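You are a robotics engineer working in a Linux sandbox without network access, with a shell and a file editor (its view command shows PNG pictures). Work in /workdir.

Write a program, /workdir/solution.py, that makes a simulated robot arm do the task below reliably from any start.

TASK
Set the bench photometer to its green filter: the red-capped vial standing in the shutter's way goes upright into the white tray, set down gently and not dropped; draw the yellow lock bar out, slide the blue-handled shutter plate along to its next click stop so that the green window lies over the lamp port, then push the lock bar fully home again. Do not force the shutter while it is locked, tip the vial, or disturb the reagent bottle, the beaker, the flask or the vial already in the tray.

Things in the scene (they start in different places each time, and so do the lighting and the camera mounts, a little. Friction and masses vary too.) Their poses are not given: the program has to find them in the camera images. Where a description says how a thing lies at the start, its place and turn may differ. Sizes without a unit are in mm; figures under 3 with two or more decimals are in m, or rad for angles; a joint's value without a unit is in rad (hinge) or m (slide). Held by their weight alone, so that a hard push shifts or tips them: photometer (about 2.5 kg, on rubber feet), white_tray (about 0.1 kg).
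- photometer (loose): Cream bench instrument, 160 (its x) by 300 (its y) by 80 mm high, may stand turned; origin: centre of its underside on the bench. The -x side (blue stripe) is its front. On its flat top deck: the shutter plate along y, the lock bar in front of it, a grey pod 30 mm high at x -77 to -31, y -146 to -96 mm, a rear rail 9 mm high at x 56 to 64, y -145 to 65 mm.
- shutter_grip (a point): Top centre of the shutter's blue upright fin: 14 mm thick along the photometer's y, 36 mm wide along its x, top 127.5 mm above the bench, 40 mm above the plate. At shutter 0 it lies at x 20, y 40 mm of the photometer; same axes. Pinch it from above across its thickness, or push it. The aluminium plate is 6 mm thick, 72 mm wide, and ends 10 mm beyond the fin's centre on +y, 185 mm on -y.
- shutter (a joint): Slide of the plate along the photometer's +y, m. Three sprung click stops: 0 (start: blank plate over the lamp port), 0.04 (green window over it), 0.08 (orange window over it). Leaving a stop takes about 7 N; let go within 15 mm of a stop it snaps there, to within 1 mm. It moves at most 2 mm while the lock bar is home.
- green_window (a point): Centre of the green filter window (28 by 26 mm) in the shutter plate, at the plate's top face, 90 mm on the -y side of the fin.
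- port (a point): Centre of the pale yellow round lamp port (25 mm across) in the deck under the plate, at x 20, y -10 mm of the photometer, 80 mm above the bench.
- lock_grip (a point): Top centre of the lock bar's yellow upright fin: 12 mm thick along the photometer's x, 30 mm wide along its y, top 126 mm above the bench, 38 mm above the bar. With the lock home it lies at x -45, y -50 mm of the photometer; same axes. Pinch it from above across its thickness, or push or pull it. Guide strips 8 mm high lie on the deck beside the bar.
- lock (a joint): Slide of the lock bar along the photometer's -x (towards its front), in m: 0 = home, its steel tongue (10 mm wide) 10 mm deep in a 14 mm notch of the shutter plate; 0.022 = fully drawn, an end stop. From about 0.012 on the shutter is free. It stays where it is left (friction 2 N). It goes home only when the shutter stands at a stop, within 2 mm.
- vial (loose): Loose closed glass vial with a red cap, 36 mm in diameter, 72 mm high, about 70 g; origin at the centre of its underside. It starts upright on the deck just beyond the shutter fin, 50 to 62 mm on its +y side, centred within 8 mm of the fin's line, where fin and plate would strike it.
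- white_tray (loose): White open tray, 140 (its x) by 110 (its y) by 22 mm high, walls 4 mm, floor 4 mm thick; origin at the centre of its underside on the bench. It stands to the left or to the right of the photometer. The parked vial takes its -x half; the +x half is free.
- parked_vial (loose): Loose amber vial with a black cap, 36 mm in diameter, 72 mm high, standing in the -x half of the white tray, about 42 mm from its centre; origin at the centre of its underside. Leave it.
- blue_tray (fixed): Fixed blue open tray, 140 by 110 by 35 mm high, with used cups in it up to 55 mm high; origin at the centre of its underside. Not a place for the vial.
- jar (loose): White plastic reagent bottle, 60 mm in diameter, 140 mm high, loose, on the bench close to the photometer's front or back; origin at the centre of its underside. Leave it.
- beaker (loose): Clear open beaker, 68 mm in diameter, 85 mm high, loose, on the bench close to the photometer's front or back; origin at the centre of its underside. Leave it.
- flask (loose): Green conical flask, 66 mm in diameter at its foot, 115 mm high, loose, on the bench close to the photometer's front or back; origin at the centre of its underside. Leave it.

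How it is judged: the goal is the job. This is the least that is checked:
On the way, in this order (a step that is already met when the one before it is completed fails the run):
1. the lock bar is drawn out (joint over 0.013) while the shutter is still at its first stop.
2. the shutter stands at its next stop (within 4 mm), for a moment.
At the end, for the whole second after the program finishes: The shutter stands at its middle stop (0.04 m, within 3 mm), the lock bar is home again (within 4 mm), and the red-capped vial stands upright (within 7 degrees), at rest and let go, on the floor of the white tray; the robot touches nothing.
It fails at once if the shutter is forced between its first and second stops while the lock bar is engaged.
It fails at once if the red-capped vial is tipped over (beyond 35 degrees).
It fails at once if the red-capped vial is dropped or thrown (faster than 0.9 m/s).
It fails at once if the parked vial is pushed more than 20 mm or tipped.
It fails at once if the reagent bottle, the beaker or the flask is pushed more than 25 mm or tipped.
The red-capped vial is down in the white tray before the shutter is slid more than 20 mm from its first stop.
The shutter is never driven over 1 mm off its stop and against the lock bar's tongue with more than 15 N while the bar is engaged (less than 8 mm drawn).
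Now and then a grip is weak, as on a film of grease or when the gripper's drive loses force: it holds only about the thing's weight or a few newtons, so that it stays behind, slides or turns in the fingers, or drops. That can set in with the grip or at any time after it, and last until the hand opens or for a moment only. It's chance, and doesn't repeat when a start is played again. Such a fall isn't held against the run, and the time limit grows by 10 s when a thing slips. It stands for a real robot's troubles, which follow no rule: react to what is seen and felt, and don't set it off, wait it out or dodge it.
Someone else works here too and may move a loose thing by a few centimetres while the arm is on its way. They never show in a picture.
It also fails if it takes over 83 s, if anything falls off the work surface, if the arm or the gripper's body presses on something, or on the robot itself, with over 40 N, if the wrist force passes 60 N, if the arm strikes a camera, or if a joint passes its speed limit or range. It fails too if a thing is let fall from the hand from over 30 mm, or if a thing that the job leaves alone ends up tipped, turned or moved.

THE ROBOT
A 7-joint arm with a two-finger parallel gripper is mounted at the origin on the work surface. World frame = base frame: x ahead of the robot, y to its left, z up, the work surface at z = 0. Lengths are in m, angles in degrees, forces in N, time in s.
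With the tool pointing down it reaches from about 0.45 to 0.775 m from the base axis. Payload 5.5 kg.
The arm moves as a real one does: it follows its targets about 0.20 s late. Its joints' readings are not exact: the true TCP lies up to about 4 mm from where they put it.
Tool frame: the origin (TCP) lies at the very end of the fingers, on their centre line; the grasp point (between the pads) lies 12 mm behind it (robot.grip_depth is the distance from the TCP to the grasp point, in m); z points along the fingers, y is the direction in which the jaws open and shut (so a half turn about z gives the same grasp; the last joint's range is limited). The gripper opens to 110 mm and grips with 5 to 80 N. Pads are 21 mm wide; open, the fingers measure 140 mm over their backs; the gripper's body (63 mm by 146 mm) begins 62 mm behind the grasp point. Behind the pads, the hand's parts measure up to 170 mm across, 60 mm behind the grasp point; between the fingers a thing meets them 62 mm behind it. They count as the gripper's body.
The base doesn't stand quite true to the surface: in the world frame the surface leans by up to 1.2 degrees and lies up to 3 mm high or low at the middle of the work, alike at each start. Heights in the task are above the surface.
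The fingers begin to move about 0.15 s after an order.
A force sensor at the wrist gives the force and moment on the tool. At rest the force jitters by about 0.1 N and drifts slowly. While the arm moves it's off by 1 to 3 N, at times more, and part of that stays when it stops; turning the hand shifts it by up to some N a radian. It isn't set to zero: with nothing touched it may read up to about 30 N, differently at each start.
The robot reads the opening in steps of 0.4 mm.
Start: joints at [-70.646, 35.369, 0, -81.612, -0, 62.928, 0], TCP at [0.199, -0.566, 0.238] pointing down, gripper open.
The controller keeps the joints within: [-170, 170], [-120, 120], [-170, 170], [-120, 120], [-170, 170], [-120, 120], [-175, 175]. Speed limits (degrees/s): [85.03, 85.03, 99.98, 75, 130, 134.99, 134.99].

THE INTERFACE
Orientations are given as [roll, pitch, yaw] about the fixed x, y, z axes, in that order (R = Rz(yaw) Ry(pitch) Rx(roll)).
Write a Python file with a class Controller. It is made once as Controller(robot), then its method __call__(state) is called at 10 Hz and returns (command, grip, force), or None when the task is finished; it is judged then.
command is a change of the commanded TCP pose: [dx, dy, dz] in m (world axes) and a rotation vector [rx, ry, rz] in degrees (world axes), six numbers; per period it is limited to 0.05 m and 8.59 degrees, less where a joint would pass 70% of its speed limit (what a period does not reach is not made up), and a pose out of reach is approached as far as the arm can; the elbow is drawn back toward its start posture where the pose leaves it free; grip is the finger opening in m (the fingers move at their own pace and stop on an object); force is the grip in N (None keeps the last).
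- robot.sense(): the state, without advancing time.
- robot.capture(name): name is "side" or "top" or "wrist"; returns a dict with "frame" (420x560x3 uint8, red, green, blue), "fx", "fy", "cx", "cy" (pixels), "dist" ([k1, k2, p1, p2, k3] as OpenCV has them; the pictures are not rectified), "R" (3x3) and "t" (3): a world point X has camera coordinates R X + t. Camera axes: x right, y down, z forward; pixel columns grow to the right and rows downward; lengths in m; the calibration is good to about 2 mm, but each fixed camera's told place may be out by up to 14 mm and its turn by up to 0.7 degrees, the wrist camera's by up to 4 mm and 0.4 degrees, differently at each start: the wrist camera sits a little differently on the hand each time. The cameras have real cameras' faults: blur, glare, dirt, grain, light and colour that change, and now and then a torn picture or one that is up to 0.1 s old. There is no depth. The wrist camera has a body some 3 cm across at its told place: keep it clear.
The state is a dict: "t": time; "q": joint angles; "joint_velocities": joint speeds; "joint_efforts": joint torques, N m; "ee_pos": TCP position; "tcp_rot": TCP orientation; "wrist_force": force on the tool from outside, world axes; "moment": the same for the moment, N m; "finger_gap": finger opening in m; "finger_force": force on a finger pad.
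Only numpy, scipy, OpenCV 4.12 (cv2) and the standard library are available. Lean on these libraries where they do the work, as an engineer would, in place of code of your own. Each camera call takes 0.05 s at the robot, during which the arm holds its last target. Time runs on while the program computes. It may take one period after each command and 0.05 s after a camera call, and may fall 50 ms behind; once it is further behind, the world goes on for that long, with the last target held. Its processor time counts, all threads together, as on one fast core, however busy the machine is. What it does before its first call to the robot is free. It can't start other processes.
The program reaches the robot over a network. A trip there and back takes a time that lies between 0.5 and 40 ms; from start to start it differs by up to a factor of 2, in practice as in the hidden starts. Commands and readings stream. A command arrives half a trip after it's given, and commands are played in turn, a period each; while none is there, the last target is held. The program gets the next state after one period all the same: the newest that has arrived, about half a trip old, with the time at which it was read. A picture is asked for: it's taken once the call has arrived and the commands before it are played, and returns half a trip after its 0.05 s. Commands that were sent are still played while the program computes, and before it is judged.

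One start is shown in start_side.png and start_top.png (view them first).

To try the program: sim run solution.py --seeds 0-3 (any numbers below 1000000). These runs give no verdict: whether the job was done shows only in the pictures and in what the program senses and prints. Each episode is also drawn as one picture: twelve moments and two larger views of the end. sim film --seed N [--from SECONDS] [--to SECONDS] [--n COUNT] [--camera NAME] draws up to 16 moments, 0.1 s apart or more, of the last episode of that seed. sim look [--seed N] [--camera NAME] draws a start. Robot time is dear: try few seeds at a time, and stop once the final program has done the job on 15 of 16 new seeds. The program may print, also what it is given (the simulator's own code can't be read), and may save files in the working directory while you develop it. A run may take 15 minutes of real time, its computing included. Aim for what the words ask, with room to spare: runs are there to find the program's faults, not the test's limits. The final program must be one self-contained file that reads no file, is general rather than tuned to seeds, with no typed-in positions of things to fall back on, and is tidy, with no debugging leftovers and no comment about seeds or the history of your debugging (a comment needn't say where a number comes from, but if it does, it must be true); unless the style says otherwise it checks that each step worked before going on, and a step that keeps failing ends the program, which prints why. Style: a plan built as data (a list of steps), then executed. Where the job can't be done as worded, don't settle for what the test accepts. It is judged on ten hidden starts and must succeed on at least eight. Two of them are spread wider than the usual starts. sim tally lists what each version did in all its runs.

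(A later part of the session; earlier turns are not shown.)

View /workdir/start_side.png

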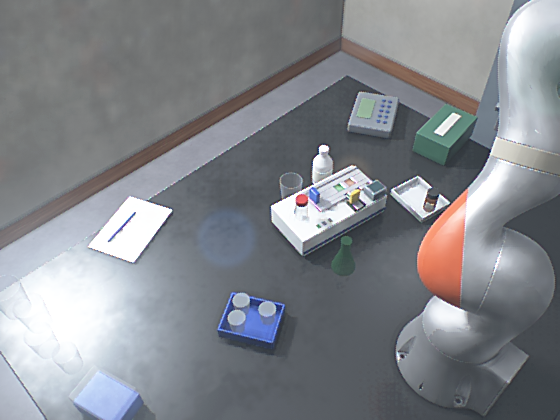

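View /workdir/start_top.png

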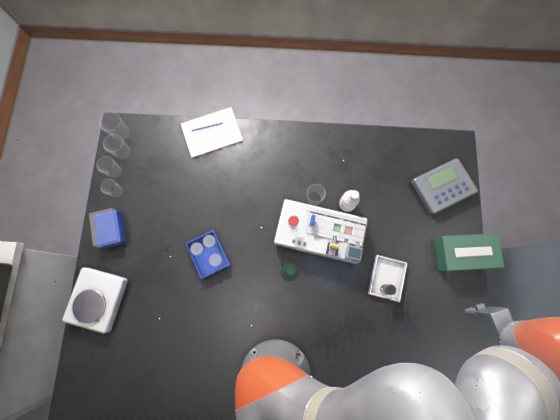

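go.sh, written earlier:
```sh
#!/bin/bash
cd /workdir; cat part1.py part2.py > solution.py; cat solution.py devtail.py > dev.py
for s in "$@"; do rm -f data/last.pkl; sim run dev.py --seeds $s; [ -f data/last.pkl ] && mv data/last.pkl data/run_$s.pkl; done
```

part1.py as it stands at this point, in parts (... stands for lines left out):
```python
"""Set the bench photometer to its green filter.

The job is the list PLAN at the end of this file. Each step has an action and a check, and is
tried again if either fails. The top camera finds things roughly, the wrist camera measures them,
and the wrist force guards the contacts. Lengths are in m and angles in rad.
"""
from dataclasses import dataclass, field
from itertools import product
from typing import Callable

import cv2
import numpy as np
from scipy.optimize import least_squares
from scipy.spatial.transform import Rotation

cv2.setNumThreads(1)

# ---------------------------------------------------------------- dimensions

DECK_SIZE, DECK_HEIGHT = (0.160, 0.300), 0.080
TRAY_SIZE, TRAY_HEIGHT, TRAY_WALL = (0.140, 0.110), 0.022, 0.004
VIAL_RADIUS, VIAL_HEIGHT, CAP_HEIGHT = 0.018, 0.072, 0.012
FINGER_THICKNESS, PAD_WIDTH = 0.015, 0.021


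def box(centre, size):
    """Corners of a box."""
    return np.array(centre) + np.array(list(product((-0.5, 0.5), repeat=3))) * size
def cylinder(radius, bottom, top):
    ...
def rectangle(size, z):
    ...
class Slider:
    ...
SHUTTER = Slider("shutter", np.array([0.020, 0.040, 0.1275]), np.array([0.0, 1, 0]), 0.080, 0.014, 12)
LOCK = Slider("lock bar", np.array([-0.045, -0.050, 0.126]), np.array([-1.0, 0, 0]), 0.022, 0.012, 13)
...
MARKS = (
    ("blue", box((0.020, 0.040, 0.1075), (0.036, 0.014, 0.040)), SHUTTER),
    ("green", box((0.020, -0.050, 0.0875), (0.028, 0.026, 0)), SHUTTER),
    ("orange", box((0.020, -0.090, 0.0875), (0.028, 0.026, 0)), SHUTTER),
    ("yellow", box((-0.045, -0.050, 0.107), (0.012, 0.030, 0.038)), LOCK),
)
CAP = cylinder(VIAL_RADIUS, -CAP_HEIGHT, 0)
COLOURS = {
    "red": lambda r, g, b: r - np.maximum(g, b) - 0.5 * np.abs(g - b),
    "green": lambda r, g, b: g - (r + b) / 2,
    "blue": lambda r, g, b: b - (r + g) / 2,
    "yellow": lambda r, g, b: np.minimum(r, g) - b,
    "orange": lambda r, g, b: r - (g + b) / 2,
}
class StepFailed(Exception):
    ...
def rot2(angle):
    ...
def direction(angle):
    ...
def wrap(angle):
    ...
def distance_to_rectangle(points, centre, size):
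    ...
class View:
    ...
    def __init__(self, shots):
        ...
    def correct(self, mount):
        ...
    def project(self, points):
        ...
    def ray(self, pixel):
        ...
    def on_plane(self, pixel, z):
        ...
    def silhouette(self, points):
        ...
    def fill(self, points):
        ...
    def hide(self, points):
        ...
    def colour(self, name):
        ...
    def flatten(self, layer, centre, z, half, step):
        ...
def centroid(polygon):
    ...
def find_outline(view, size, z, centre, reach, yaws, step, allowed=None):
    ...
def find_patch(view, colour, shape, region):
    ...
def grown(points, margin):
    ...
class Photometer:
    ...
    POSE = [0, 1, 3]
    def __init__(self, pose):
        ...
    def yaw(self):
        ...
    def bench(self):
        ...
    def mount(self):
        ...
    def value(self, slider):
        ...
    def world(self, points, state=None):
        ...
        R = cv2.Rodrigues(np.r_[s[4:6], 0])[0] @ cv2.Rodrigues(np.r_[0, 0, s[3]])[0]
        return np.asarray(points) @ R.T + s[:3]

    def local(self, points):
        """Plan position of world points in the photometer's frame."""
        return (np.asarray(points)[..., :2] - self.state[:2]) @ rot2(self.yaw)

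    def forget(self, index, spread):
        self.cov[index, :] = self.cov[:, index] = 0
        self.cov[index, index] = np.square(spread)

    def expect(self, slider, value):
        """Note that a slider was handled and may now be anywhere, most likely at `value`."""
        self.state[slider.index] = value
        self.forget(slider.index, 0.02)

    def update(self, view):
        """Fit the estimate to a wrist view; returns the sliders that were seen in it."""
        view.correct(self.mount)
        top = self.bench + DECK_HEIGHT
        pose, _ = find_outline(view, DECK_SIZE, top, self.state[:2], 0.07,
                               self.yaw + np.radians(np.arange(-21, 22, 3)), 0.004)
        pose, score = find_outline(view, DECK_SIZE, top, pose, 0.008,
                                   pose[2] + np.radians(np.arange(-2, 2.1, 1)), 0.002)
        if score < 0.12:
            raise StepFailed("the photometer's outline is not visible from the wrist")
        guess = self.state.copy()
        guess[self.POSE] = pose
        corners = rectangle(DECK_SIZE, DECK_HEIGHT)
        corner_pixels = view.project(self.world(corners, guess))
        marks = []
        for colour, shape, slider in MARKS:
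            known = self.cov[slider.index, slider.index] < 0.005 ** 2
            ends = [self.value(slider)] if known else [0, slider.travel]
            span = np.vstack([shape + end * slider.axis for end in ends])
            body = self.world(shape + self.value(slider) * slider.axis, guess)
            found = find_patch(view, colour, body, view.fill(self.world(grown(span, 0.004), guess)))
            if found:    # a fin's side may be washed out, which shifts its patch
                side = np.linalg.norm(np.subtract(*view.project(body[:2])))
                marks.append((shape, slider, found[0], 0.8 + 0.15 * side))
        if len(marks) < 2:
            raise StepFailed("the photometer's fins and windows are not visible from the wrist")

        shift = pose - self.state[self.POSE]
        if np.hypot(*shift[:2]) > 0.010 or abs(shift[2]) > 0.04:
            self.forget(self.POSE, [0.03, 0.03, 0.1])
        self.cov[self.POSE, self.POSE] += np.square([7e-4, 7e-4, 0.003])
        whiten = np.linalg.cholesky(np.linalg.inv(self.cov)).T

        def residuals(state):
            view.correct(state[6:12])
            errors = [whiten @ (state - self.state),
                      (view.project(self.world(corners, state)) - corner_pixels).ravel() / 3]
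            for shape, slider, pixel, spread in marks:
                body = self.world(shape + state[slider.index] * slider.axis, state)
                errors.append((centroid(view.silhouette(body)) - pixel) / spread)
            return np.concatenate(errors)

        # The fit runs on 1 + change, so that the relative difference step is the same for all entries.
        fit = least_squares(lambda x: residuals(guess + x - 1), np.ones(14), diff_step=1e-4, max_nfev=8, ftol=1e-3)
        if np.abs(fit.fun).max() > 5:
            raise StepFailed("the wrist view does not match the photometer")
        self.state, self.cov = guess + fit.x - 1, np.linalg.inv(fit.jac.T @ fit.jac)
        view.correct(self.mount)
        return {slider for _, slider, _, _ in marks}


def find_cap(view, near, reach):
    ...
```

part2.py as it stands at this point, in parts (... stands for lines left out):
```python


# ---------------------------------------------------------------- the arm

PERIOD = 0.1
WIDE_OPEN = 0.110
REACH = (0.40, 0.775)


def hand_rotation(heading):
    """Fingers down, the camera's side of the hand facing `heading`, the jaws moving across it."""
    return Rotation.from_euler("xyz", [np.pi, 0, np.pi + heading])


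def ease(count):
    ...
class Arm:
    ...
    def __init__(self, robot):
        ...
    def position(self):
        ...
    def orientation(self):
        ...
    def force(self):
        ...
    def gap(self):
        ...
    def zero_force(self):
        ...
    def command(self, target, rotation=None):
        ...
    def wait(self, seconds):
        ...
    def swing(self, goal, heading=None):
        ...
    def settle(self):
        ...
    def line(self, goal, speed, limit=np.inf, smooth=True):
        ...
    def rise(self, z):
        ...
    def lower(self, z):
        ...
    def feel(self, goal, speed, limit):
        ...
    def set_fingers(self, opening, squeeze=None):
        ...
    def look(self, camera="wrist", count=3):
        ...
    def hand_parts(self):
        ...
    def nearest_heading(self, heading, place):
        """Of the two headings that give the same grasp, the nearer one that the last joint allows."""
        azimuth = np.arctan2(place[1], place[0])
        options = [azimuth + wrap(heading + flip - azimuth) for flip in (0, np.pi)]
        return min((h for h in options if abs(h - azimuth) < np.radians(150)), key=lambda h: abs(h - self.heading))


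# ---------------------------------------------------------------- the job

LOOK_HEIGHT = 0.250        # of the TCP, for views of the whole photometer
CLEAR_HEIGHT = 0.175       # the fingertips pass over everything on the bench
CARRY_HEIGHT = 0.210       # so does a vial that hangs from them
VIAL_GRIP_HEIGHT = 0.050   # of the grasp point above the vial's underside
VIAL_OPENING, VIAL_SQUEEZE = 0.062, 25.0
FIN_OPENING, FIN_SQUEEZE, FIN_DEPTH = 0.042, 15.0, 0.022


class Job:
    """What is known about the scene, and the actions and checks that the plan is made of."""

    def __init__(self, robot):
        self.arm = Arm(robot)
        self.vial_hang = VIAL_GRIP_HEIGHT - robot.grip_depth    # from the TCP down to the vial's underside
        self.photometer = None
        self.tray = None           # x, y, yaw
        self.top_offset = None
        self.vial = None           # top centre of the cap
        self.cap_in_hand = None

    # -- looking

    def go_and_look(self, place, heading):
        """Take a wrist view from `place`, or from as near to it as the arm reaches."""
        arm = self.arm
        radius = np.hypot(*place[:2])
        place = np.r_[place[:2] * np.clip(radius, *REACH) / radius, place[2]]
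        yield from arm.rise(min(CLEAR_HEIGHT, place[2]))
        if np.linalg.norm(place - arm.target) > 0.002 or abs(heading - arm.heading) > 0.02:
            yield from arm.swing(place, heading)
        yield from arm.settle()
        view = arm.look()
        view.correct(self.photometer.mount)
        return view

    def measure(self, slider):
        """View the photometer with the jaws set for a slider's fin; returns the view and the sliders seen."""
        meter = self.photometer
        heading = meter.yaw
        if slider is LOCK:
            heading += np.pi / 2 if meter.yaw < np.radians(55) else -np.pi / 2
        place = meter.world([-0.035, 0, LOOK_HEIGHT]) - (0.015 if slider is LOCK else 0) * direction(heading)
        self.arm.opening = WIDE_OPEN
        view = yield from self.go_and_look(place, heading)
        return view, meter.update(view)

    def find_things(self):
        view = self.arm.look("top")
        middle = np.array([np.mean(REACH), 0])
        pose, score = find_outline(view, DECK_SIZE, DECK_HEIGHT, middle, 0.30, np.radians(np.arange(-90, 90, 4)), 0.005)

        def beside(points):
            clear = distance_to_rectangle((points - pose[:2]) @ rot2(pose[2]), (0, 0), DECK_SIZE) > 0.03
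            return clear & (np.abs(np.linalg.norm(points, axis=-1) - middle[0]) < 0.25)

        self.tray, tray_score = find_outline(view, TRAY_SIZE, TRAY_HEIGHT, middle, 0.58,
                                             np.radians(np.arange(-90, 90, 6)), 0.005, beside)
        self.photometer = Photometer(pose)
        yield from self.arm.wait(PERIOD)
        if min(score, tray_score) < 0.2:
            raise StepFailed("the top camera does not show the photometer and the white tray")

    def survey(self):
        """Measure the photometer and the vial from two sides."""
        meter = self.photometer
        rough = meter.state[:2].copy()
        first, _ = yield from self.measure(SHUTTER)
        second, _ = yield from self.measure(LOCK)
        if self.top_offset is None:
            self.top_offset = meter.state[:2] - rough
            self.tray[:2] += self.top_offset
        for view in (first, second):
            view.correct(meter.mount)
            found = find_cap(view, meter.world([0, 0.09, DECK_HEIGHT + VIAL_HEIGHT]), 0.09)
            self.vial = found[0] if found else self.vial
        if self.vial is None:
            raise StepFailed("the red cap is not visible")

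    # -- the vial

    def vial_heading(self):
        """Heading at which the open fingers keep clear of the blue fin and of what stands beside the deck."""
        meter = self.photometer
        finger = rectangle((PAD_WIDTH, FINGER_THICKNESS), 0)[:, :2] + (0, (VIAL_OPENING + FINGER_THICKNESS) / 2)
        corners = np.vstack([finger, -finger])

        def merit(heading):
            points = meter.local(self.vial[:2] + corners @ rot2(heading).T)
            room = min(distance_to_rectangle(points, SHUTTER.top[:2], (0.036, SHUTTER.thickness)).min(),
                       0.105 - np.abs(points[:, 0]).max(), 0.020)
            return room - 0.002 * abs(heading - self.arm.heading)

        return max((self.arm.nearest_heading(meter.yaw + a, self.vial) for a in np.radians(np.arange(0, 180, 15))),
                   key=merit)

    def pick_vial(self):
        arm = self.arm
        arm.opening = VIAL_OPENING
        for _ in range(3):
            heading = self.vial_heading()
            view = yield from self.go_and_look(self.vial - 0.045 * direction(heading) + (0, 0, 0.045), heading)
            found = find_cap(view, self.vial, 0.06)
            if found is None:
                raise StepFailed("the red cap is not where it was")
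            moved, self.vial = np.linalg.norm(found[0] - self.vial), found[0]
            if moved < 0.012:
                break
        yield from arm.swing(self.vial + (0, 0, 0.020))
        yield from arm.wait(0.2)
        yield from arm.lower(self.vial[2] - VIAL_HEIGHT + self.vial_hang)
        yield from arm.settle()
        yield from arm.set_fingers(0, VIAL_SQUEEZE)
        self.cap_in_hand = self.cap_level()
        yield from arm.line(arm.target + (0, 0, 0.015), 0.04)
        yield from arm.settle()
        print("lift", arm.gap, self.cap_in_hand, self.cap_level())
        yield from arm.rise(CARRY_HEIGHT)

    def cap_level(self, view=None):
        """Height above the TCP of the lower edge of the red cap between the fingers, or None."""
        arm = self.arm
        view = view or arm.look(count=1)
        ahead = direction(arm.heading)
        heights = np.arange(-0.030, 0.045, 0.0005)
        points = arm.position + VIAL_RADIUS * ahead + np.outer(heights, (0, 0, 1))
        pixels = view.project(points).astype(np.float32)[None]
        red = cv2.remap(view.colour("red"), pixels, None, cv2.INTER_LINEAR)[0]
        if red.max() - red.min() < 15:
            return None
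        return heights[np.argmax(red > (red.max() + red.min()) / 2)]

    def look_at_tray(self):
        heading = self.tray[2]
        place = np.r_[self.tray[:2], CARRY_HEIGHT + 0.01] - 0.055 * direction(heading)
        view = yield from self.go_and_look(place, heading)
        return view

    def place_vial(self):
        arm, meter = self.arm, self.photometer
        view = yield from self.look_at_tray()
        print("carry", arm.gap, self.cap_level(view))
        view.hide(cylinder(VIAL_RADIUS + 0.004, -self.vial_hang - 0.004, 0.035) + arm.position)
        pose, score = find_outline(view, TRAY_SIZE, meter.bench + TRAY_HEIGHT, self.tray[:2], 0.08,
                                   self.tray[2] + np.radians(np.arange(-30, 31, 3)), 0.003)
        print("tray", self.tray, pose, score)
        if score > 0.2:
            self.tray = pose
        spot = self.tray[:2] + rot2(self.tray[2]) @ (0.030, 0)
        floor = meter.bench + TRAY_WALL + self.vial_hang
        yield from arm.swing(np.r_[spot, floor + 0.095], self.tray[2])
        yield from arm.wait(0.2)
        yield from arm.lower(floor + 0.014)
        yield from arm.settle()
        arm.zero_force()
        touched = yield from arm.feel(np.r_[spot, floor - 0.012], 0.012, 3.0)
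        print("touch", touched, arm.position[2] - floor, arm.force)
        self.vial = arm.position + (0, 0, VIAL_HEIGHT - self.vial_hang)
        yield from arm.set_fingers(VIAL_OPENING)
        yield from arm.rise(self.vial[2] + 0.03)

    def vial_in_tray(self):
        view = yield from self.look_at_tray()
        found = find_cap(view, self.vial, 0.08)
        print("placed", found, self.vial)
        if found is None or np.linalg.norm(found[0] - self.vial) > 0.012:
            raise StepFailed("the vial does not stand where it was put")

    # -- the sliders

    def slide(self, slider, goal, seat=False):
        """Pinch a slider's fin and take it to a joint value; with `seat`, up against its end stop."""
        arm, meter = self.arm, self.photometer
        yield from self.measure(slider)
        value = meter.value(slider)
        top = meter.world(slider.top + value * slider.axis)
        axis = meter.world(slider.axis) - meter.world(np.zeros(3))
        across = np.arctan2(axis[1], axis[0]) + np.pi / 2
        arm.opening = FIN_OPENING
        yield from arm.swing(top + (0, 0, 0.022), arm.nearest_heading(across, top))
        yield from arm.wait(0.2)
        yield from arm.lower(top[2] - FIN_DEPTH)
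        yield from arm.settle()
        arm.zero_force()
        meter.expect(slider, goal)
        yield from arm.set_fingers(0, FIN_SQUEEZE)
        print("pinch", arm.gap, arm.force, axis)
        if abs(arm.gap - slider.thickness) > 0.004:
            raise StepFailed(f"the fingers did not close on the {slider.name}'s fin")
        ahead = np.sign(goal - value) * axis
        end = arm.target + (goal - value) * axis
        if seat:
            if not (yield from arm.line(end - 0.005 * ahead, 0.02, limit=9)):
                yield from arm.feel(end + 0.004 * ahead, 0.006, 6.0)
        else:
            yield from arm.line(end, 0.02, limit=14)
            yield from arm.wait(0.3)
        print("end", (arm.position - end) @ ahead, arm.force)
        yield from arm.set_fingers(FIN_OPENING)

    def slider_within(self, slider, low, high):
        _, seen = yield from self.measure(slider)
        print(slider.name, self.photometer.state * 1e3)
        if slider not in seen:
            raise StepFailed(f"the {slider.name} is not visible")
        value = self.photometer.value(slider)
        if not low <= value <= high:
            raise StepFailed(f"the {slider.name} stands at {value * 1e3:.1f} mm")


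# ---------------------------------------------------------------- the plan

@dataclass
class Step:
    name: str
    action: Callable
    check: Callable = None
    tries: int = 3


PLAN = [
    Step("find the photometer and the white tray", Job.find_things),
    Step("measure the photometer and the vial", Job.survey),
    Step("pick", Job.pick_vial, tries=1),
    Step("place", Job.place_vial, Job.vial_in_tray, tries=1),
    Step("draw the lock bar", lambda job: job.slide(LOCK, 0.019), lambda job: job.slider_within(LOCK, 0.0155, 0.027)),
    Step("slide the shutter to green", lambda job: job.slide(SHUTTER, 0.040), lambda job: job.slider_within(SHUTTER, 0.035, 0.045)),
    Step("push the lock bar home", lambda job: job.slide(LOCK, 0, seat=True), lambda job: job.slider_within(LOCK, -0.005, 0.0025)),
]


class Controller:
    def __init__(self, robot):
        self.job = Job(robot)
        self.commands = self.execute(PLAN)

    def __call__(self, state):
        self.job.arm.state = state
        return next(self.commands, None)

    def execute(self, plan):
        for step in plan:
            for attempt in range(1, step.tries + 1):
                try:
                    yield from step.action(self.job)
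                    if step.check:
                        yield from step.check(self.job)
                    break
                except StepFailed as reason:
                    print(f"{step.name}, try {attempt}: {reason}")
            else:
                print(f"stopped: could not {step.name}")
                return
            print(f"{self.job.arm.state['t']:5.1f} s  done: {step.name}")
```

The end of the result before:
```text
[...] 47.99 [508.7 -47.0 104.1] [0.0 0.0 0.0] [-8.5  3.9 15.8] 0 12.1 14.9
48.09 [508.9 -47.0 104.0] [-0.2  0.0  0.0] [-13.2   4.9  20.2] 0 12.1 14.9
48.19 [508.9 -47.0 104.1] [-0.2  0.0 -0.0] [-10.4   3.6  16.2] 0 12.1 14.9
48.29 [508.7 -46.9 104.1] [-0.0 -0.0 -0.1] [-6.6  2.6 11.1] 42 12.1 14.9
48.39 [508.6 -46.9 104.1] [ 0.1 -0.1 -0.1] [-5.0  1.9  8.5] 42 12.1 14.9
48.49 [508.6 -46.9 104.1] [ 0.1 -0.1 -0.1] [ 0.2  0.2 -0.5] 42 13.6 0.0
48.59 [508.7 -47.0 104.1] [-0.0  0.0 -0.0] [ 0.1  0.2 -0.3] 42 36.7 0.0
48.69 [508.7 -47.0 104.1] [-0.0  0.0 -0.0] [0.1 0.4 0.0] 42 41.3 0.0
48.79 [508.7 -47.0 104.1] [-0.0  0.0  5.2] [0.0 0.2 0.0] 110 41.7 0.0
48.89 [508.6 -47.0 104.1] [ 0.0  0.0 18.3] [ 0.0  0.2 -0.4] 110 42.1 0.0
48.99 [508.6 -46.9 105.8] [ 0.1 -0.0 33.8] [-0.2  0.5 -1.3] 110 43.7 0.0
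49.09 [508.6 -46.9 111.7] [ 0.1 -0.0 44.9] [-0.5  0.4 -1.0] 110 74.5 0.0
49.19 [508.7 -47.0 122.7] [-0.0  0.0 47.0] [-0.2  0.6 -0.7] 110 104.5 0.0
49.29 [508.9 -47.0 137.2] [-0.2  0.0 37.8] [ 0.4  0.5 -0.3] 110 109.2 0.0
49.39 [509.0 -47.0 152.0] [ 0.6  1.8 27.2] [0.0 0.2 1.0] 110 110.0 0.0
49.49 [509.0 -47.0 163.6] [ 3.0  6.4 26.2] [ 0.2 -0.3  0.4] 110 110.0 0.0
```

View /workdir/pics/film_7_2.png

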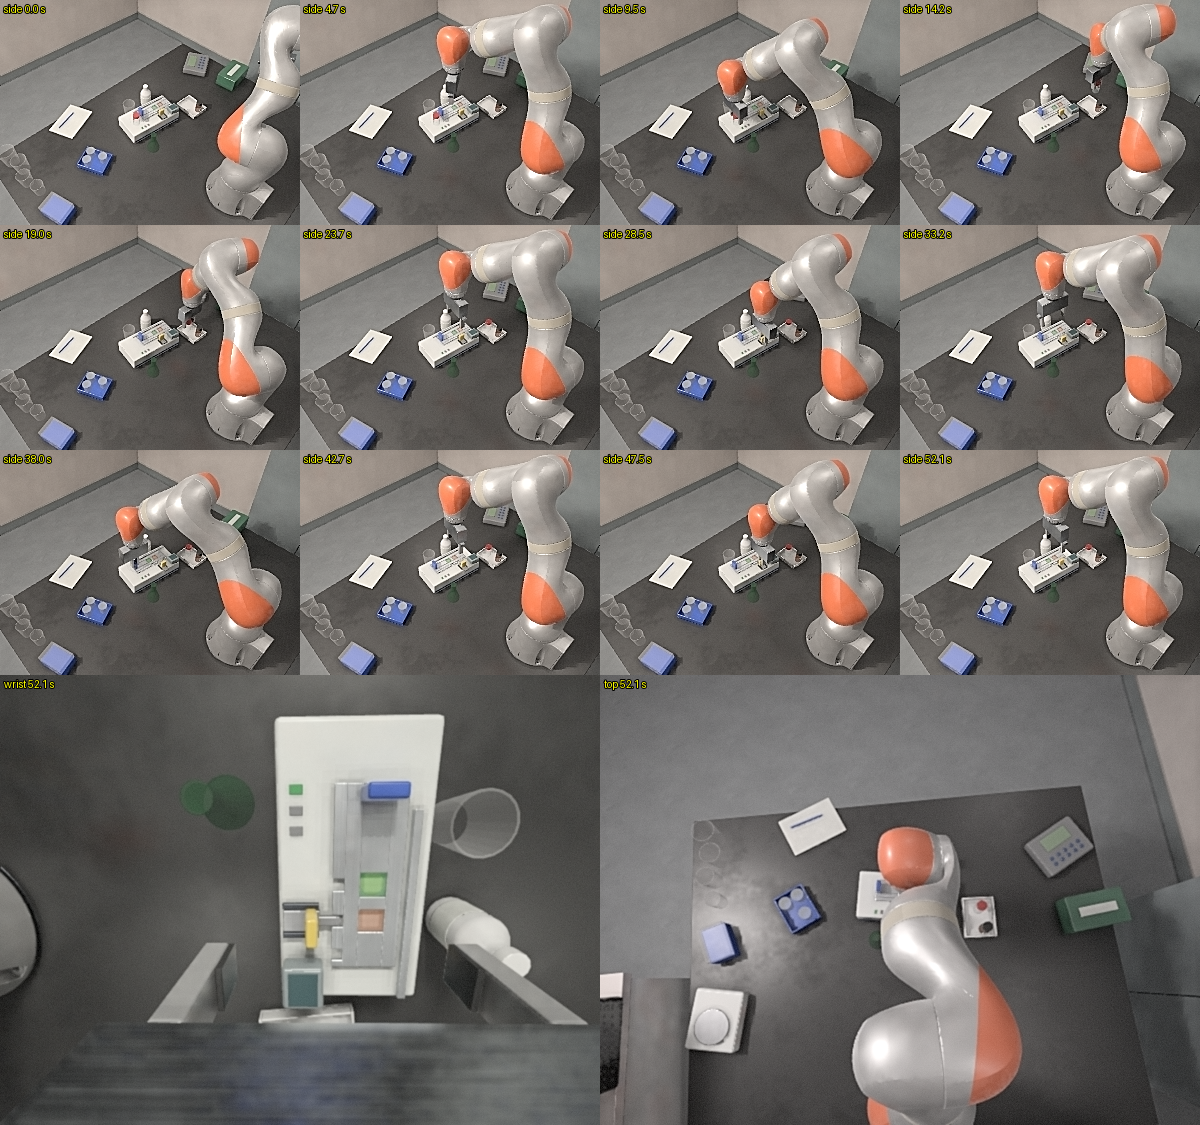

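```bash
cd /workdir; python3 - <<'E'
s=open('part1.py').read()
old=s[s.index("        # The fit runs on 1 + change"):s.index("        self.state, self.cov = guess + fit.x")]
new='''        while True:
            if len(marks) < 2:
                raise StepFailed("the photometer's fins and windows are not plain from the wrist")
            # The fit runs on 1 + change, which gives all entries the same difference step.
            fit = least_squares(lambda x: residuals(guess + x - 1), np.ones(14), diff_step=1e-4, max_nfev=8, ftol=1e-3)
            if np.abs(fit.fun).max() < 4.5:
                break
            del marks[np.abs(fit.fun[-2 * len(marks):]).argmax() // 2]
'''
s=s.replace(old,new)
s=s.replace('''        if len(marks) < 2:
            raise StepFailed("the photometer's fins and windows are not visible from the wrist")

''','\n')
s=s.replace('''        shift = pose - self.state[self.POSE]
        if np.hypot(*shift[:2]) > 0.010 or abs(shift[2]) > 0.04:
            self.forget(self.POSE, [0.03, 0.03, 0.1])
        self.cov[self.POSE, self.POSE] += np.square([7e-4, 7e-4, 0.003])
        whiten = np.linalg.cholesky(np.linalg.inv(self.cov)).T
''','''        shift = pose - self.state[self.POSE]
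        moved = np.hypot(*shift[:2]) > 0.010 or abs(shift[2]) > 0.04
        cov = self.cov.copy()
        cov[self.POSE, self.POSE] += np.square([0.03, 0.03, 0.1] if moved else [7e-4, 7e-4, 0.003])
        whiten = np.linalg.cholesky(np.linalg.inv(cov)).T
''')
s=s.replace('''    def forget(self, index, spread):
        self.cov[index, :] = self.cov[:, index] = 0
        self.cov[index, index] = np.square(spread)

''','')
s=s.replace('''        self.forget(slider.index, 0.02)
''','''        self.cov[slider.index, :] = self.cov[:, slider.index] = 0
        self.cov[slider.index, slider.index] = 0.02 ** 2
''')
s=s.replace("from dataclasses import dataclass, field\n","from dataclasses import dataclass\nfrom functools import partial\n")
s=s.replace("0.018, 0.072, 0.012","0.018, 0.072, 0.010")
s+='''

def parked_side(view, tray, bench):
    """+1 or -1: the half of the tray, along its x, that holds the darkest patch."""
    x, y = np.meshgrid(np.linspace(0.025, 0.050, 6), np.linspace(-0.035, 0.035, 15))
    white = cv2.blur(np.where(view.free > 0, view.image.min(2), 255), (5, 5))

    def darkest(side):
        plan = np.stack([side * x, y], -1) @ rot2(tray[2]).T + tray[:2]
        pixels = view.project(np.dstack([plan, np.full_like(x, bench + VIAL_HEIGHT / 2)]))
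        return np.percentile(cv2.remap(white, pixels.astype(np.float32), None, cv2.INTER_LINEAR, borderValue=255), 15)

    return min((-1, 1), key=darkest)
'''
open('part1.py','w').write(s)

s=open('part2.py').read()
arm=s[:s.index("# ---------------------------------------------------------------- the job")]
old=arm[arm.index("    def line("):arm.index("    def look(")]
new='''    def line(self, goal, speed, limit=np.inf, smooth=True, give=False):
        """Straight move. Stops and returns True if it is resisted with more than `limit` N.
        With `give` the hand yields to forces across the line, so that it follows a guide."""
        path = goal - self.target
        length = max(np.linalg.norm(path), 1e-9)
        ahead = path / length
        count = max(2, int(np.ceil(length / speed / PERIOD)))
        for share in np.diff(ease(count), prepend=0) if smooth else np.full(count, 1 / count):
            across = self.force - (self.force @ ahead) * ahead
            yield self.command(self.target + share * path + give * COMPLIANCE * across)
            if -self.force @ ahead > limit:
                lead = (self.target - self.position) @ ahead
                yield self.command(self.target - (lead + 3e-4) * ahead)
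                return True
        return False

    def rise(self, z):
        if self.target[2] < z:
            yield from self.line(np.r_[self.target[:2], z], 0.12)

    def lower(self, z):
        """Guarded move down through what should be free space."""
        self.zero_force()
        if (yield from self.line(np.r_[self.target[:2], z], 0.06, limit=8)):
            raise StepFailed("the hand met something on its way down")

    def feel(self, goal, speed, limit, give=False):
        """Creep towards goal until something resists; returns whether it did.
        A reading that neither lasts nor grows when the arm stops is taken as noise."""
        ahead = (goal - self.target) / np.linalg.norm(goal - self.target)
        while (goal - self.target) @ ahead > 1e-4:
            rest = ((goal - self.target) @ ahead) * ahead
            yield from self.line(self.target + rest, speed, limit, smooth=False, give=give)
            for _ in range(3):
                if -self.force @ ahead > limit:
                    return True
                yield from self.wait(PERIOD)
        return False

    def grip(self, width, squeeze):
        """Close softly on a thing of known width; returns whether it is between the fingers."""
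        self.squeeze = squeeze
        for spare in (0.008, 0.005, 0.002, -0.001, -width):
            self.opening = width + spare
            yield from self.wait(PERIOD)
        yield from self.wait(0.4)
        return abs(self.gap - width) < 0.004

    def release(self, opening):
        self.opening = opening
        for _ in range(10):
            yield from self.wait(PERIOD)
            if self.gap > opening - 0.003:
                return

'''
arm=arm.replace(old,new).replace("REACH = (0.40, 0.775)\n","REACH = (0.40, 0.775)\nCOMPLIANCE = 1.2e-5        # m per N and period\n")
job='''# ---------------------------------------------------------------- the job

SEARCH_HEIGHT = 0.350      # of the TCP, for searching the bench with the wrist camera
LOOK_HEIGHT = 0.250        # for views of the whole photometer
CLEAR_HEIGHT = 0.175       # the fingertips pass over everything on the bench
CARRY_HEIGHT = 0.220       # so does a vial that hangs from them
VIAL_GRIP_HEIGHT = 0.050   # of the grasp point above the vial's underside
VIAL_OPENING, VIAL_SQUEEZE = 0.060, 15.0
FIN_PLAY, FIN_SQUEEZE, FIN_DEPTH = 0.020, 15.0, 0.022


class Job:
    """What is known about the scene, and the actions and checks that the plan is made of."""

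    def __init__(self, robot):
        self.arm = Arm(robot)
        self.grip_hang = VIAL_GRIP_HEIGHT - robot.grip_depth    # from the TCP down to the vial's underside
        self.photometer = None
        self.top_error = np.zeros(2)    # what the top camera's positions are short of the wrist camera's
        self.top_view = None
        self.tray = None                # x, y, yaw
        self.parked_votes = []
        self.vial = None                # top centre of the cap
        self.gripped_cap = None         # cap_level() when the fingers closed

    # -- looking

    def look(self, count=3):
        view = self.arm.look("wrist", count)
        if self.photometer is not None:
            view.correct(self.photometer.mount)
        return view

    def go_and_look(self, place, heading, opening=None):
        """Take a wrist view from `place`, or from as near to it as the arm reaches."""
        arm = self.arm
        radius = np.hypot(*place[:2])
        place = np.r_[place[:2] * np.clip(radius, *REACH) / radius, place[2]]
        yield from arm.rise(min(CLEAR_HEIGHT, place[2]))
        arm.opening = arm.opening if opening is None else opening
        if np.linalg.norm(place - arm.target) > 0.002 or abs(heading - arm.heading) > 0.02:
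            yield from arm.swing(place, heading)
        yield from arm.settle()
        return self.look()

    def search(self, name, size, z, reach, azimuths, allowed=None):
        """Find a white rectangle in the top view or, if that is unsure, with the wrist camera.
        Returns its pose and the view that showed it."""
        middle = np.mean(REACH)
        yaws = np.radians(np.arange(-90, 90, 5))
        view = self.top_view
        pose, score = find_outline(view, size, z, np.array([middle, 0]), reach, yaws, 0.005, allowed)
        print("search", name, pose, score)
        best = score, pose + np.r_[self.top_error, 0], view
        for azimuth in azimuths:
            if best[0] > 0.4:
                break
            centre = middle * direction(azimuth)
            view = yield from self.go_and_look(centre - 0.06 * direction(azimuth) + (0, 0, SEARCH_HEIGHT), azimuth)
            pose, score = find_outline(view, size, z, centre, 0.25, yaws, 0.005, allowed)
            print("search", name, pose, score)
            best = max(best, (score, pose, view), key=lambda found: found[0])
        if best[0] < 0.25:
            self.top_view = None
            raise StepFailed(f"the {name} is not visible")
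        return best[1:]

    def measure(self, slider):
        """Measure the photometer with the jaws turned for a slider's fin. Glare or dirt may hide
        the slider, so other viewpoints are tried if it is not seen."""
        meter = self.photometer
        heading, back = meter.yaw, 0
        if slider is LOCK:
            heading, back = heading + (np.pi / 2 if meter.yaw < np.radians(55) else -np.pi / 2), 0.015
        problem = StepFailed(f"the {slider.name} is not visible")
        for aside in ((0, 0, 0), (-0.025, 0.025, 0.030), (0.020, -0.030, 0.050)):
            place = meter.world(np.add((-0.035, 0, LOOK_HEIGHT), aside)) - back * direction(heading)
            view = yield from self.go_and_look(place, heading, WIDE_OPEN)
            try:
                if slider in meter.update(view):
                    return view
            except StepFailed as reason:
                problem = reason
            print("measure miss", slider.name, problem)
        raise problem

    def find_photometer(self):
        self.photometer, self.top_error = None, np.zeros(2)
        self.top_view = self.top_view or self.arm.look("top")
        pose, view = yield from self.search("photometer", DECK_SIZE, DECK_HEIGHT, 0.30, [0])
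        self.photometer = meter = Photometer(pose)
        views = [(yield from self.measure(SHUTTER)), (yield from self.measure(LOCK))]
        shift = meter.state[:2] - pose[:2]
        if view is self.top_view and np.linalg.norm(shift) < 0.035:
            self.top_error = shift
        for view in views:
            view.correct(meter.mount)
            found = find_cap(view, meter.world([0, 0.09, DECK_HEIGHT + VIAL_HEIGHT]), 0.09)
            self.vial = found[0] if found else self.vial
            print("cap", found)
        print("meter", meter.state * 1e3, shift)

    def find_tray(self):
        meter = self.photometer

        def beside_photometer(points):
            clear = distance_to_rectangle(meter.local(points), (0, 0), DECK_SIZE) > 0.03
            return clear & (np.abs(np.linalg.norm(points, axis=-1) - np.mean(REACH)) < 0.25)

        self.top_view = self.top_view or self.arm.look("top")
        self.tray, view = yield from self.search("white tray", TRAY_SIZE, TRAY_HEIGHT, 0.58,
                                                 np.radians([35, -35]), beside_photometer)
        seen_at = self.tray - np.r_[self.top_error, 0] * (view is self.top_view)
        self.parked_votes = [parked_side(view, seen_at, meter.bench)]

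    # -- the vial

    def vial_heading(self):
        """Heading at which the open fingers keep clear of the blue fin and of what stands beside the deck."""
        meter = self.photometer
        finger = rectangle((PAD_WIDTH, FINGER_THICKNESS), 0)[:, :2] + (0, (VIAL_OPENING + FINGER_THICKNESS) / 2)
        corners = np.vstack([finger, -finger])

        def merit(heading):
            points = meter.local(self.vial[:2] + corners @ rot2(heading).T)
            room = min(distance_to_rectangle(points, SHUTTER.top[:2], (0.036, SHUTTER.thickness)).min(),
                       0.105 - np.abs(points[:, 0]).max(), 0.020)
            return room - 0.002 * abs(heading - self.arm.heading)

        return max((self.arm.nearest_heading(meter.yaw + a, self.vial) for a in np.radians(np.arange(0, 180, 15))),
                   key=merit)

    def find_vial(self):
        """Sight the cap from nearly straight above, where its height hardly matters."""
        if self.vial is None:
            self.vial = self.photometer.world([0, 0.09, DECK_HEIGHT + VIAL_HEIGHT])
        for _ in range(3):
            heading = self.vial_heading()
            place = self.vial - 0.045 * direction(heading) + (0, 0, 0.045)
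            view = yield from self.go_and_look(place, heading, VIAL_OPENING)
            found = find_cap(view, self.vial, 0.07)
            print("vial", self.vial, found)
            if found is None:
                break
            moved, self.vial = np.linalg.norm(found[0] - self.vial), found[0]
            if moved < 0.012:
                return
        raise StepFailed("the red cap is not where it was")

    def cap_level(self, view):
        """Height above the TCP of the lower edge of the red cap between the fingers, or None."""
        arm = self.arm
        heights = np.arange(-0.020, 0.045, 0.0005)
        points = arm.position + VIAL_RADIUS * direction(arm.heading) + np.outer(heights, (0, 0, 1))
        red = cv2.remap(view.colour("red"), view.project(points).astype(np.float32)[None], None, cv2.INTER_LINEAR)[0]
        if red.max() - red.min() < 15:
            return None
        return heights[np.argmax(red > (red.max() + red.min()) / 2)]

    def vial_slip(self, view):
        """How far the vial has slid down in the fingers."""
        if self.arm.gap < 2 * VIAL_RADIUS - 0.008:
            raise StepFailed("the vial has left the fingers")
        level = self.cap_level(view)
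        print("slip", self.arm.state["t"], self.arm.gap, self.arm.state["finger_force"], level, self.gripped_cap)
        return 0 if level is None or self.gripped_cap is None else max(self.gripped_cap - level, 0)

    def pick_vial(self):
        arm = self.arm
        yield from arm.swing(self.vial + (0, 0, 0.020))
        yield from arm.wait(0.2)
        yield from arm.lower(self.vial[2] - VIAL_HEIGHT + self.grip_hang)
        yield from arm.settle()
        if not (yield from arm.grip(2 * VIAL_RADIUS, VIAL_SQUEEZE)):
            yield from arm.release(VIAL_OPENING)
            raise StepFailed("the fingers did not close on the vial")
        self.gripped_cap = self.cap_level(self.look())
        start = arm.target
        yield from arm.line(start + (0, 0, 0.014), 0.04)
        yield from arm.settle()
        slip = self.vial_slip(self.look())
        if slip > 0.004:
            yield from self.set_down(start[2] + min(slip, 0.014), 0.004)
            raise StepFailed("the vial slid in the fingers")

    def set_down(self, level, margin):
        """Lower the vial until it stands, which should be with the TCP at `level`, and let go."""
        arm = self.arm
        if arm.target[2] > level + margin:
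            yield from arm.lower(level + margin)
            yield from arm.settle()
        arm.zero_force()
        touched = yield from arm.feel(np.r_[arm.target[:2], level - margin], 0.006, 2.0)
        print("touch", touched, arm.position[2] - level, arm.force)
        yield from arm.release(VIAL_OPENING)

    def look_at_tray(self):
        heading = self.tray[2]
        return (yield from self.go_and_look(np.r_[self.tray[:2], CARRY_HEIGHT] - 0.055 * direction(heading), heading))

    def update_tray(self, view):
        pose, score = find_outline(view, TRAY_SIZE, self.photometer.bench + TRAY_HEIGHT, self.tray[:2], 0.08,
                                   self.tray[2] + np.radians(np.arange(-30, 31, 3)), 0.003)
        print("tray", self.tray, pose, score)
        if score > 0.25:
            self.tray = pose

    def free_spot(self):
        """Where the vial goes: in the free half, shifted if the hand's ends would overhang the photometer."""
        side = -1 if all(vote > 0 for vote in self.parked_votes) else 1

        def in_world(points):
            return self.tray[:2] + np.array(points) @ rot2(self.tray[2]).T

        def room(y):
            ends = self.photometer.local(in_world([(0.030 * side, y + end) for end in (-0.06, 0.06)]))
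            return min(distance_to_rectangle(ends, (0, 0), DECK_SIZE).min(), 0.04)

        return in_world((0.030 * side, max((0, -0.015, 0.015), key=room)))

    def place_vial(self):
        arm, bench = self.arm, self.photometer.bench
        yield from arm.rise(CARRY_HEIGHT - 0.01)
        view = yield from self.look_at_tray()
        hang = self.grip_hang + self.vial_slip(view)
        view.hide(cylinder(VIAL_RADIUS + 0.004, -hang - 0.004, 0.035) + arm.position)
        self.update_tray(view)
        self.parked_votes.append(parked_side(view, self.tray, bench))
        spot, floor = self.free_spot(), bench + TRAY_WALL
        print("spot", spot, self.parked_votes)
        yield from arm.swing(np.r_[spot, floor + hang + 0.095], self.tray[2])
        yield from arm.wait(0.2)
        yield from arm.lower(floor + hang + 0.030)
        yield from arm.settle()
        hang = self.grip_hang + self.vial_slip(self.look(1))
        self.vial = np.r_[spot, floor + VIAL_HEIGHT]
        yield from self.set_down(floor + hang, 0.009)

    def vial_in_tray(self):
        view = yield from self.look_at_tray()
        found = find_cap(view, self.vial, 0.08)
        print("placed", found, self.vial)
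        if found is None or np.linalg.norm(found[0] - self.vial) > 0.012:
            raise StepFailed("the vial does not stand where it was put")

    # -- the sliders

    def slide(self, slider, goal):
        """Pinch a slider's fin and take it to a joint value. At 0 it is seated by feel."""
        arm, meter = self.arm, self.photometer
        yield from self.measure(slider)
        value = meter.value(slider)
        top = meter.world(slider.top + value * slider.axis)
        axis = meter.world(slider.axis) - meter.world(np.zeros(3))
        arm.opening = slider.thickness + FIN_PLAY
        yield from arm.swing(top + (0, 0, 0.022), arm.nearest_heading(np.arctan2(axis[1], axis[0]) + np.pi / 2, top))
        yield from arm.wait(0.2)
        yield from arm.lower(top[2] - FIN_DEPTH)
        yield from arm.settle()
        arm.zero_force()
        pinched = yield from arm.grip(slider.thickness, FIN_SQUEEZE)
        print("pinch", arm.gap, arm.force, value)
        if pinched:
            meter.expect(slider, goal)
            end = arm.target + (goal - value) * axis
            if goal > 0:
                yield from arm.line(end, 0.02, limit=14, give=True)
                yield from arm.wait(0.3)
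            elif value < 0.005 or not (yield from arm.line(end + 0.004 * axis, 0.02, limit=9, give=True)):
                yield from arm.feel(end - 0.004 * axis, 0.004, 5.5, give=True)
            print("end", (arm.position - end) @ axis, arm.force)
        yield from arm.release(slider.thickness + FIN_PLAY * 0.7)
        if not pinched:
            raise StepFailed(f"the fingers did not close on the {slider.name}'s fin")

    def slider_within(self, slider, low, high):
        yield from self.measure(slider)
        print(slider.name, self.photometer.state * 1e3)
        value = self.photometer.value(slider)
        if not low <= value <= high:
            raise StepFailed(f"the {slider.name} stands at {value * 1e3:.1f} mm")


# ---------------------------------------------------------------- the plan

@dataclass
class Step:
    name: str
    action: Callable
    check: Callable = None    # for actions that do not check themselves
    back: int = 0             # how many steps to go back when this one fails


PLAN = [
    Step("find the photometer", Job.find_photometer),
    Step("find the white tray", Job.find_tray),
    Step("find the vial", Job.find_vial),
    Step("pick up the vial", Job.pick_vial, back=1),
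    Step("stand the vial in the white tray", Job.place_vial, Job.vial_in_tray, back=2),
    Step("draw the lock bar", partial(Job.slide, slider=LOCK, goal=0.019),
         partial(Job.slider_within, slider=LOCK, low=0.0155, high=0.027)),
    Step("slide the shutter to green", partial(Job.slide, slider=SHUTTER, goal=0.040),
         partial(Job.slider_within, slider=SHUTTER, low=0.035, high=0.045)),
    Step("push the lock bar home", partial(Job.slide, slider=LOCK, goal=0),
         partial(Job.slider_within, slider=LOCK, low=-0.005, high=0.0025)),
]
TRIES = 4


class Controller:
    def __init__(self, robot):
        self.job = Job(robot)
        self.commands = self.execute(PLAN)

    def __call__(self, state):
        self.job.arm.state = state
        return next(self.commands, None)

    def execute(self, plan):
        arm = self.job.arm
        failures = [0] * len(plan)
        index = 0
        while index < len(plan):
            step = plan[index]
            try:
                yield from step.action(self.job)
                if step.check:
                    yield from step.check(self.job)
            except StepFailed as reason:
                failures[index] += 1
                print(f"{arm.state['t']:5.1f} s  failed: {step.name}: {reason}")
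                if failures[index] == TRIES:
                    print(f"stopped: could not {step.name} in {TRIES} tries")
                    return
                index -= step.back
            else:
                print(f"{arm.state['t']:5.1f} s  done: {step.name}")
                index += 1
'''
open('part2.py','w').write(arm+job)
E
cat > pk.py <<'E'
import pickle,sys,numpy as np
for s in sys.argv[1:]:
    log,_=pickle.load(open(f'data/run_{s}.pkl','rb'))
    out=[];cur=None
    for st,tg,op,z in log:
        if op==0:
            f=np.linalg.norm(st['wrist_force']-z)
            if cur is None: cur=[st['t'],0,0,[],[]]; out.append(cur)
            cur[1]=st['t']; cur[2]=max(cur[2],f); cur[3].append(st['finger_force']); cur[4].append(st['finger_gap'])
        else: cur=None
    print(s,' | '.join(f"{a:.1f}-{b:.1f} F{f:.0f} ff{min(ff[4:] or [0]):.0f} g{min(g[4:] or [0])*1e3:.0f}-{max(g[4:] or [0])*1e3:.0f}" for a,b,f,ff,g in out))
E
./go.sh 0 18 14 7; python3 pk.py 0 18 14 7
```

```text
seed 0: ran (56.13 s, 0.69 s of it while the program computed)
  peaks (forces smoothed over 0.04 s; joint_speed as a share of its limit): {'wrist_N': 22.11, 'joint_speed': 0.53}
  printed:
    search photometer [ 0.5823  0.0557 -0.0873] 0.6977137327194214
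    cap (array([0.614 , 0.1604, 0.1528]), 0.9558130781961419)
    cap (array([0.6142, 0.1588, 0.1528]), 0.7988749688339645)
    meter [580.6263  55.7971   0.7134 -77.8617   1.0084   1.3497  -0.2601  -1.676   -0.2921  -2.207    0.0142   0.1342  -0.0314   0.0278] [-0.0017  0.0001]
      5.9 s  done: find the photometer
    search white tray [ 0.3918 -0.332   0.2618] 0.7278971076011658
      5.9 s  done: find the white tray
    vial [0.6142 0.1588 0.1528] (array([0.614 , 0.1579, 0.1528]), 0.8310923400181423)
      7.7 s  done: find the vial
    slip 11.7 0.03588 14.905339926481247 0.023000000000000038 0.023000000000000038
     11.7 s  done: pick up the vial
    slip 15.275 0.03588 14.905266612768173 0.022500000000000037 0.023000000000000038
    tray [ 0.39   -0.3318  0.2618] [ 0.3908 -0.3347  0.2618] 0.4451812207698822
    spot [ 0.4198 -0.327 ] [-1, -1]
    slip 17.95 0.03588 14.905232638120651 0.022000000000000037 0.023000000000000038
    touch True -0.004833086038680899 [-3.7016 -1.0818 22.4099]
    placed (array([ 0.4201, -0.3277,  0.0767]), 0.7690513821555863) [ 0.4198 -0.327   0.0767]
     24.2 s  done: stand the vial in the white tray
    pinch 0.01209 [-10.2919   0.9999   9.1759] 4.535221652757215e-05
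    end -0.000416525867160156 [ 1.8917 -0.6364 -2.1171]
    lock bar [580.1153  55.7486   0.9801 -79.7126   0.6322   4.6381  -0.33    -1.6273  -0.2086  -2.2445  -0.4308  -0.0237  -0.0605  17.7407]
     33.6 s  done: draw the lock bar
    pinch 0.01404 [ 0.5549  2.7294 -0.1273] -5.456421194693917e-05
    end 4.788587104867276e-05 [-0.7822  2.4047 -0.0331]
    shutter [579.9728  55.7641   1.0046 -84.3062   0.1762   4.6497  -0.4363  -1.6258  -0.2018  -2.3906  -0.5187  -0.0741  40.2546  17.7895]
     44.4 s  done: slide the shutter to green
    pinch 0.01209 [-1.1939  0.0621  0.7479] 0.017728818721784112
    end 0.0005499987535873537 [-9.9237  1.0132  7.2405]
    lock bar [579.8176  55.965    1.1857 -82.3126  -0.33     6.8773  -0.5639  -1.5964  -0.1467  -2.4433  -0.7616  -0.1812  40.1892   0.2829]
     54.4 s  done: push the lock bar home
seed 0 drawn, picture: /workdir/pics/film_8_0.png
1 run
seed 18: ran (58.27 s, 0.23 s of it while the program computed)
  peaks (forces smoothed over 0.04 s; joint_speed as a share of its limit): {'wrist_N': 12.09, 'joint_speed': 0.57}
  printed:
    search photometer [ 0.6193 -0.0451 -1.0472] 0.7381640076637268
    cap (array([0.72  , 0.0082, 0.1529]), 0.9511280321466252)
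    cap (array([0.721 , 0.0056, 0.1529]), 1.0415163073573084)
    meter [  620.275    -54.2494     0.862  -1036.7977     0.9047    -0.5124    -0.3446    -1.3969    -0.1739    -1.905      0.2996     0.152      0.034      0.0486] [ 0.0009 -0.0091]
      5.6 s  done: find the photometer
    search white tray [0.3601 0.3323 0.3491] 0.7076565623283386
      5.6 s  done: find the white tray
    vial [0.721  0.0056 0.1529] (array([0.7162, 0.0051, 0.1529]), 0.9512475579382351)
      7.3 s  done: find the vial
    slip 11.4667 0.03588 11.25720039010048 0.02500000000000004 0.02400000000000004
     11.5 s  done: pick up the vial
    slip 14.8417 0.03588 11.257265657186508 0.02600000000000004 0.02400000000000004
    tray [0.3611 0.3232 0.3491] [0.3565 0.328  0.2967] 0.507908046245575
    spot [0.3852 0.3368] [-1, -1]
    slip 17.7167 0.03588 11.257231682538986 0.034000000000000044 0.02400000000000004
    touch False -0.00885573150167556 [-0.3918  0.0699  1.8284]
    placed (array([0.3872, 0.3359, 0.0769]), 0.8881340744535242) [0.3852 0.3368 0.0769]
     26.2 s  done: stand the vial in the white tray
    pinch 0.01209 [-0.9993  1.2802  1.3357] 6.25161613954095e-05
    end -0.00040514016134784585 [ 0.2248 -2.3702 -1.0629]
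    lock bar [  620.1573   -54.1508     1.2821 -1041.1773     2.8405     0.108     -0.365     -1.4069    -0.0667    -1.8413    -0.0443     0.043      0.0751    18.3288]
     35.7 s  done: draw the lock bar
    pinch 0.01404 [ 3.3079  1.6476 -1.7691] 8.587566300954919e-05
    end 0.00016285256011524312 [1.9947 1.7919 0.9817]
    shutter [  620.2868   -54.1185     1.3209 -1040.6376     2.7552    -0.4998    -0.3344    -1.4575    -0.0712    -1.7964    -0.2196     0.026     40.2069    19.1075]
     46.3 s  done: slide the shutter to green
    pinch 0.01209 [-0.4842  0.2327  0.5979] 0.019117148501152093
    end 0.0002622350418453584 [-5.6246 10.0803  5.4962]
    lock bar [  620.5825   -54.4883     1.5241 -1041.9555     4.944     -0.8159    -0.5247    -1.5807    -0.0532    -1.712     -0.328     -0.0732    40.5552     0.6027]
     56.6 s  done: push the lock bar home
seed 18 drawn, picture: /workdir/pics/film_9_18.png
1 run
seed 14: ran (58.51 s, 0.23 s of it while the program computed)
  peaks (forces smoothed over 0.04 s; joint_speed as a share of its limit): {'wrist_N': 20.58, 'joint_speed': 0.51}
  printed:
    search photometer [ 0.649  -0.079   0.6109] 0.34636449813842773
    search photometer [ 0.6535 -0.0942  0.6109] 0.552103579044342
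    cap (array([ 0.5763, -0.0099,  0.1523]), 0.960523268120013)
    cap (array([ 0.5757, -0.0096,  0.1523]), 0.9525775568053179)
    meter [652.1252 -95.5223   0.6072 561.6429  -3.465   -0.614   -0.5166  -1.257   -0.2001  -1.7385   0.7334   0.2658   0.0856   0.043 ] [-0.0013 -0.0013]
      7.5 s  done: find the photometer
    search white tray [ 0.4159 -0.276   0.0873] 0.708593487739563
      7.5 s  done: find the white tray
    vial [ 0.5757 -0.0096  0.1523] (array([ 0.5761, -0.0116,  0.1523]), 0.8588294503259777)
      9.0 s  done: find the vial
    slip 13.0917 0.03588 14.93925467133522 0.022000000000000037 0.021500000000000036
     13.1 s  done: pick up the vial
    slip 17.35 0.03588 14.939175546169281 0.019500000000000035 0.021500000000000036
    tray [ 0.4159 -0.276   0.0873] [ 0.4172 -0.2909  0.0873] 0.6317728161811829
    spot [ 0.4471 -0.2883] [-1, -1]
    slip 20.1167 0.03588 14.939087480306625 0.021000000000000036 0.021500000000000036
    touch True -0.003229085158025169 [-5.1577  0.2293 23.1067]
    placed (array([ 0.4464, -0.2893,  0.0766]), 0.834941142219676) [ 0.4471 -0.2883  0.0766]
     26.1 s  done: stand the vial in the white tray
    pinch 0.01209 [-1.6318 -0.3262  1.105 ] 6.265821852036169e-05
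    end -0.0003727497921179106 [ 2.6296  0.3813 -2.6458]
    lock bar [651.7533 -96.2515   0.2416 562.1022  -8.8988   1.8753  -0.7432  -1.1492  -0.2646  -2.0621  -0.0343  -0.0181   0.2358  19.9607]
     36.4 s  done: draw the lock bar
    pinch 0.01404 [-2.4524  2.8582  2.3551] 0.0002628690321242466
    end 0.00014547216990261512 [-3.0406  1.927  -0.5493]
    shutter [651.7553 -96.0102   0.3251 558.5893  -8.7683  -0.2411  -0.7425  -1.3382  -0.2972  -1.9431  -0.15    -0.0372  40.7012  19.9932]
     46.6 s  done: slide the shutter to green
    pinch 0.01209 [ 1.5695  0.7863 -0.5461] 0.019879672333854348
    end -0.0004716440015647531 [-10.5048  -4.5179   6.0129]
    lock bar [651.9008 -96.5323   0.5057 561.075   -9.7996   1.416   -0.8402  -1.3472  -0.2528  -2.1226  -0.638   -0.2079  41.3571   0.8488]
     56.9 s  done: push the lock bar home
seed 14 drawn, picture: /workdir/pics/film_10_14.png
1 run
seed 7: ran (55.77 s, 0.25 s of it while the program computed)
  peaks (forces smoothed over 0.04 s; joint_speed as a share of its limit): {'wrist_N': 14.46, 'joint_speed': 0.52}
  printed:
    search photometer [ 0.5197  0.1338 -0.1745] 0.7342692613601685
    cap (array([0.546 , 0.2469, 0.1525]), 0.9453571777887034)
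    cap (array([0.5455, 0.2452, 0.1525]), 0.8528298268281944)
    meter [ 522.0182  138.4678    0.5327 -144.9879   -0.4875   -0.5494    0.753    -0.4078    0.0225   -0.3071   -0.8104   -0.0361    0.0157    0.0175] [0.0023 0.0047]
      6.3 s  done: find the photometer
    search white tray [ 0.5492  0.3875 -0.1745] 0.6978021860122681
      6.3 s  done: find the white tray
    vial [0.5455 0.2452 0.1525] (array([0.5448, 0.2449, 0.1525]), 0.880430724075775)
      8.0 s  done: find the vial
    slip 12.1083 0.03588 14.904588907957077 0.022500000000000037 0.022000000000000037
     12.1 s  done: pick up the vial
    slip 15.4833 0.03588 14.90458220243454 0.020500000000000036 0.022000000000000037
    tray [ 0.5515  0.3922 -0.1745] [ 0.554   0.3887 -0.1745] 0.45648428797721863
    spot [0.5835 0.3835] [-1, -1]
    slip 18.2583 0.03588 14.9044069647789 0.021000000000000036 0.022000000000000037
    touch True -0.00032128582695252483 [-2.3872 -1.0794 13.6057]
    placed (array([0.5846, 0.3824, 0.0765]), 0.9264602151900186) [0.5835 0.3835 0.0765]
     23.8 s  done: stand the vial in the white tray
    pinch 0.01209 [-10.761    1.5379   9.7593] 2.8217843904831952e-05
    end -0.0004873360913841138 [ 1.732  -1.1859  0.621 ]
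    lock bar [ 521.8959  138.1314    0.2469 -147.0531   -1.8314    0.4431    0.718    -0.4023   -0.0506   -0.5244   -1.0501   -0.114     0.0566   18.1506]
     33.5 s  done: draw the lock bar
    pinch 0.01404 [ 0.2992  1.7711 -0.5051] 7.00368342083646e-05
    end 1.1981890257404841e-05 [-0.3374  1.9949  0.626 ]
    shutter [ 521.9285  138.0202    0.5595 -144.2557   -1.9716   -1.8511    0.6812   -0.4994    0.0027    0.0047   -1.185    -0.1517   40.295    18.141 ]
     44.1 s  done: slide the shutter to green
    pinch 0.01209 [-0.7276 -0.0389  0.7574] 0.017980707525548922
    end 0.000539012543852086 [-9.5887  1.7707  7.1898]
    lock bar [ 521.5984  137.613     0.6123 -146.3395   -2.8764   -1.4766    0.653    -0.3919    0.0468   -0.2636   -1.5052   -0.267    40.6858    0.1417]
     54.1 s  done: push the lock bar home
seed 7 drawn, picture: /workdir/pics/film_11_7.png
1 run
0 10.2-21.3 F14 ff15 g36-36 | 29.7-31.4 F14 ff15 g12-12 | 39.3-42.1 F9 ff15 g14-14 | 49.9-52.3 F8 ff15 g12-12
18 10.0-23.3 F3 ff11 g36-36 | 31.8-33.5 F3 ff15 g12-12 | 41.2-43.9 F11 ff15 g14-14 | 51.8-54.4 F9 ff15 g12-12
14 11.6-23.3 F11 ff15 g36-36 | 32.6-34.3 F6 ff15 g12-12 | 41.7-44.4 F10 ff15 g14-14 | 52.0-54.8 F10 ff15 g12-12
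7 10.6-20.9 F5 ff15 g36-36 | 29.6-31.3 F15 ff15 g12-12 | 39.0-41.7 F10 ff15 g14-14 | 49.6-52.0 F8 ff15 g12-12
```

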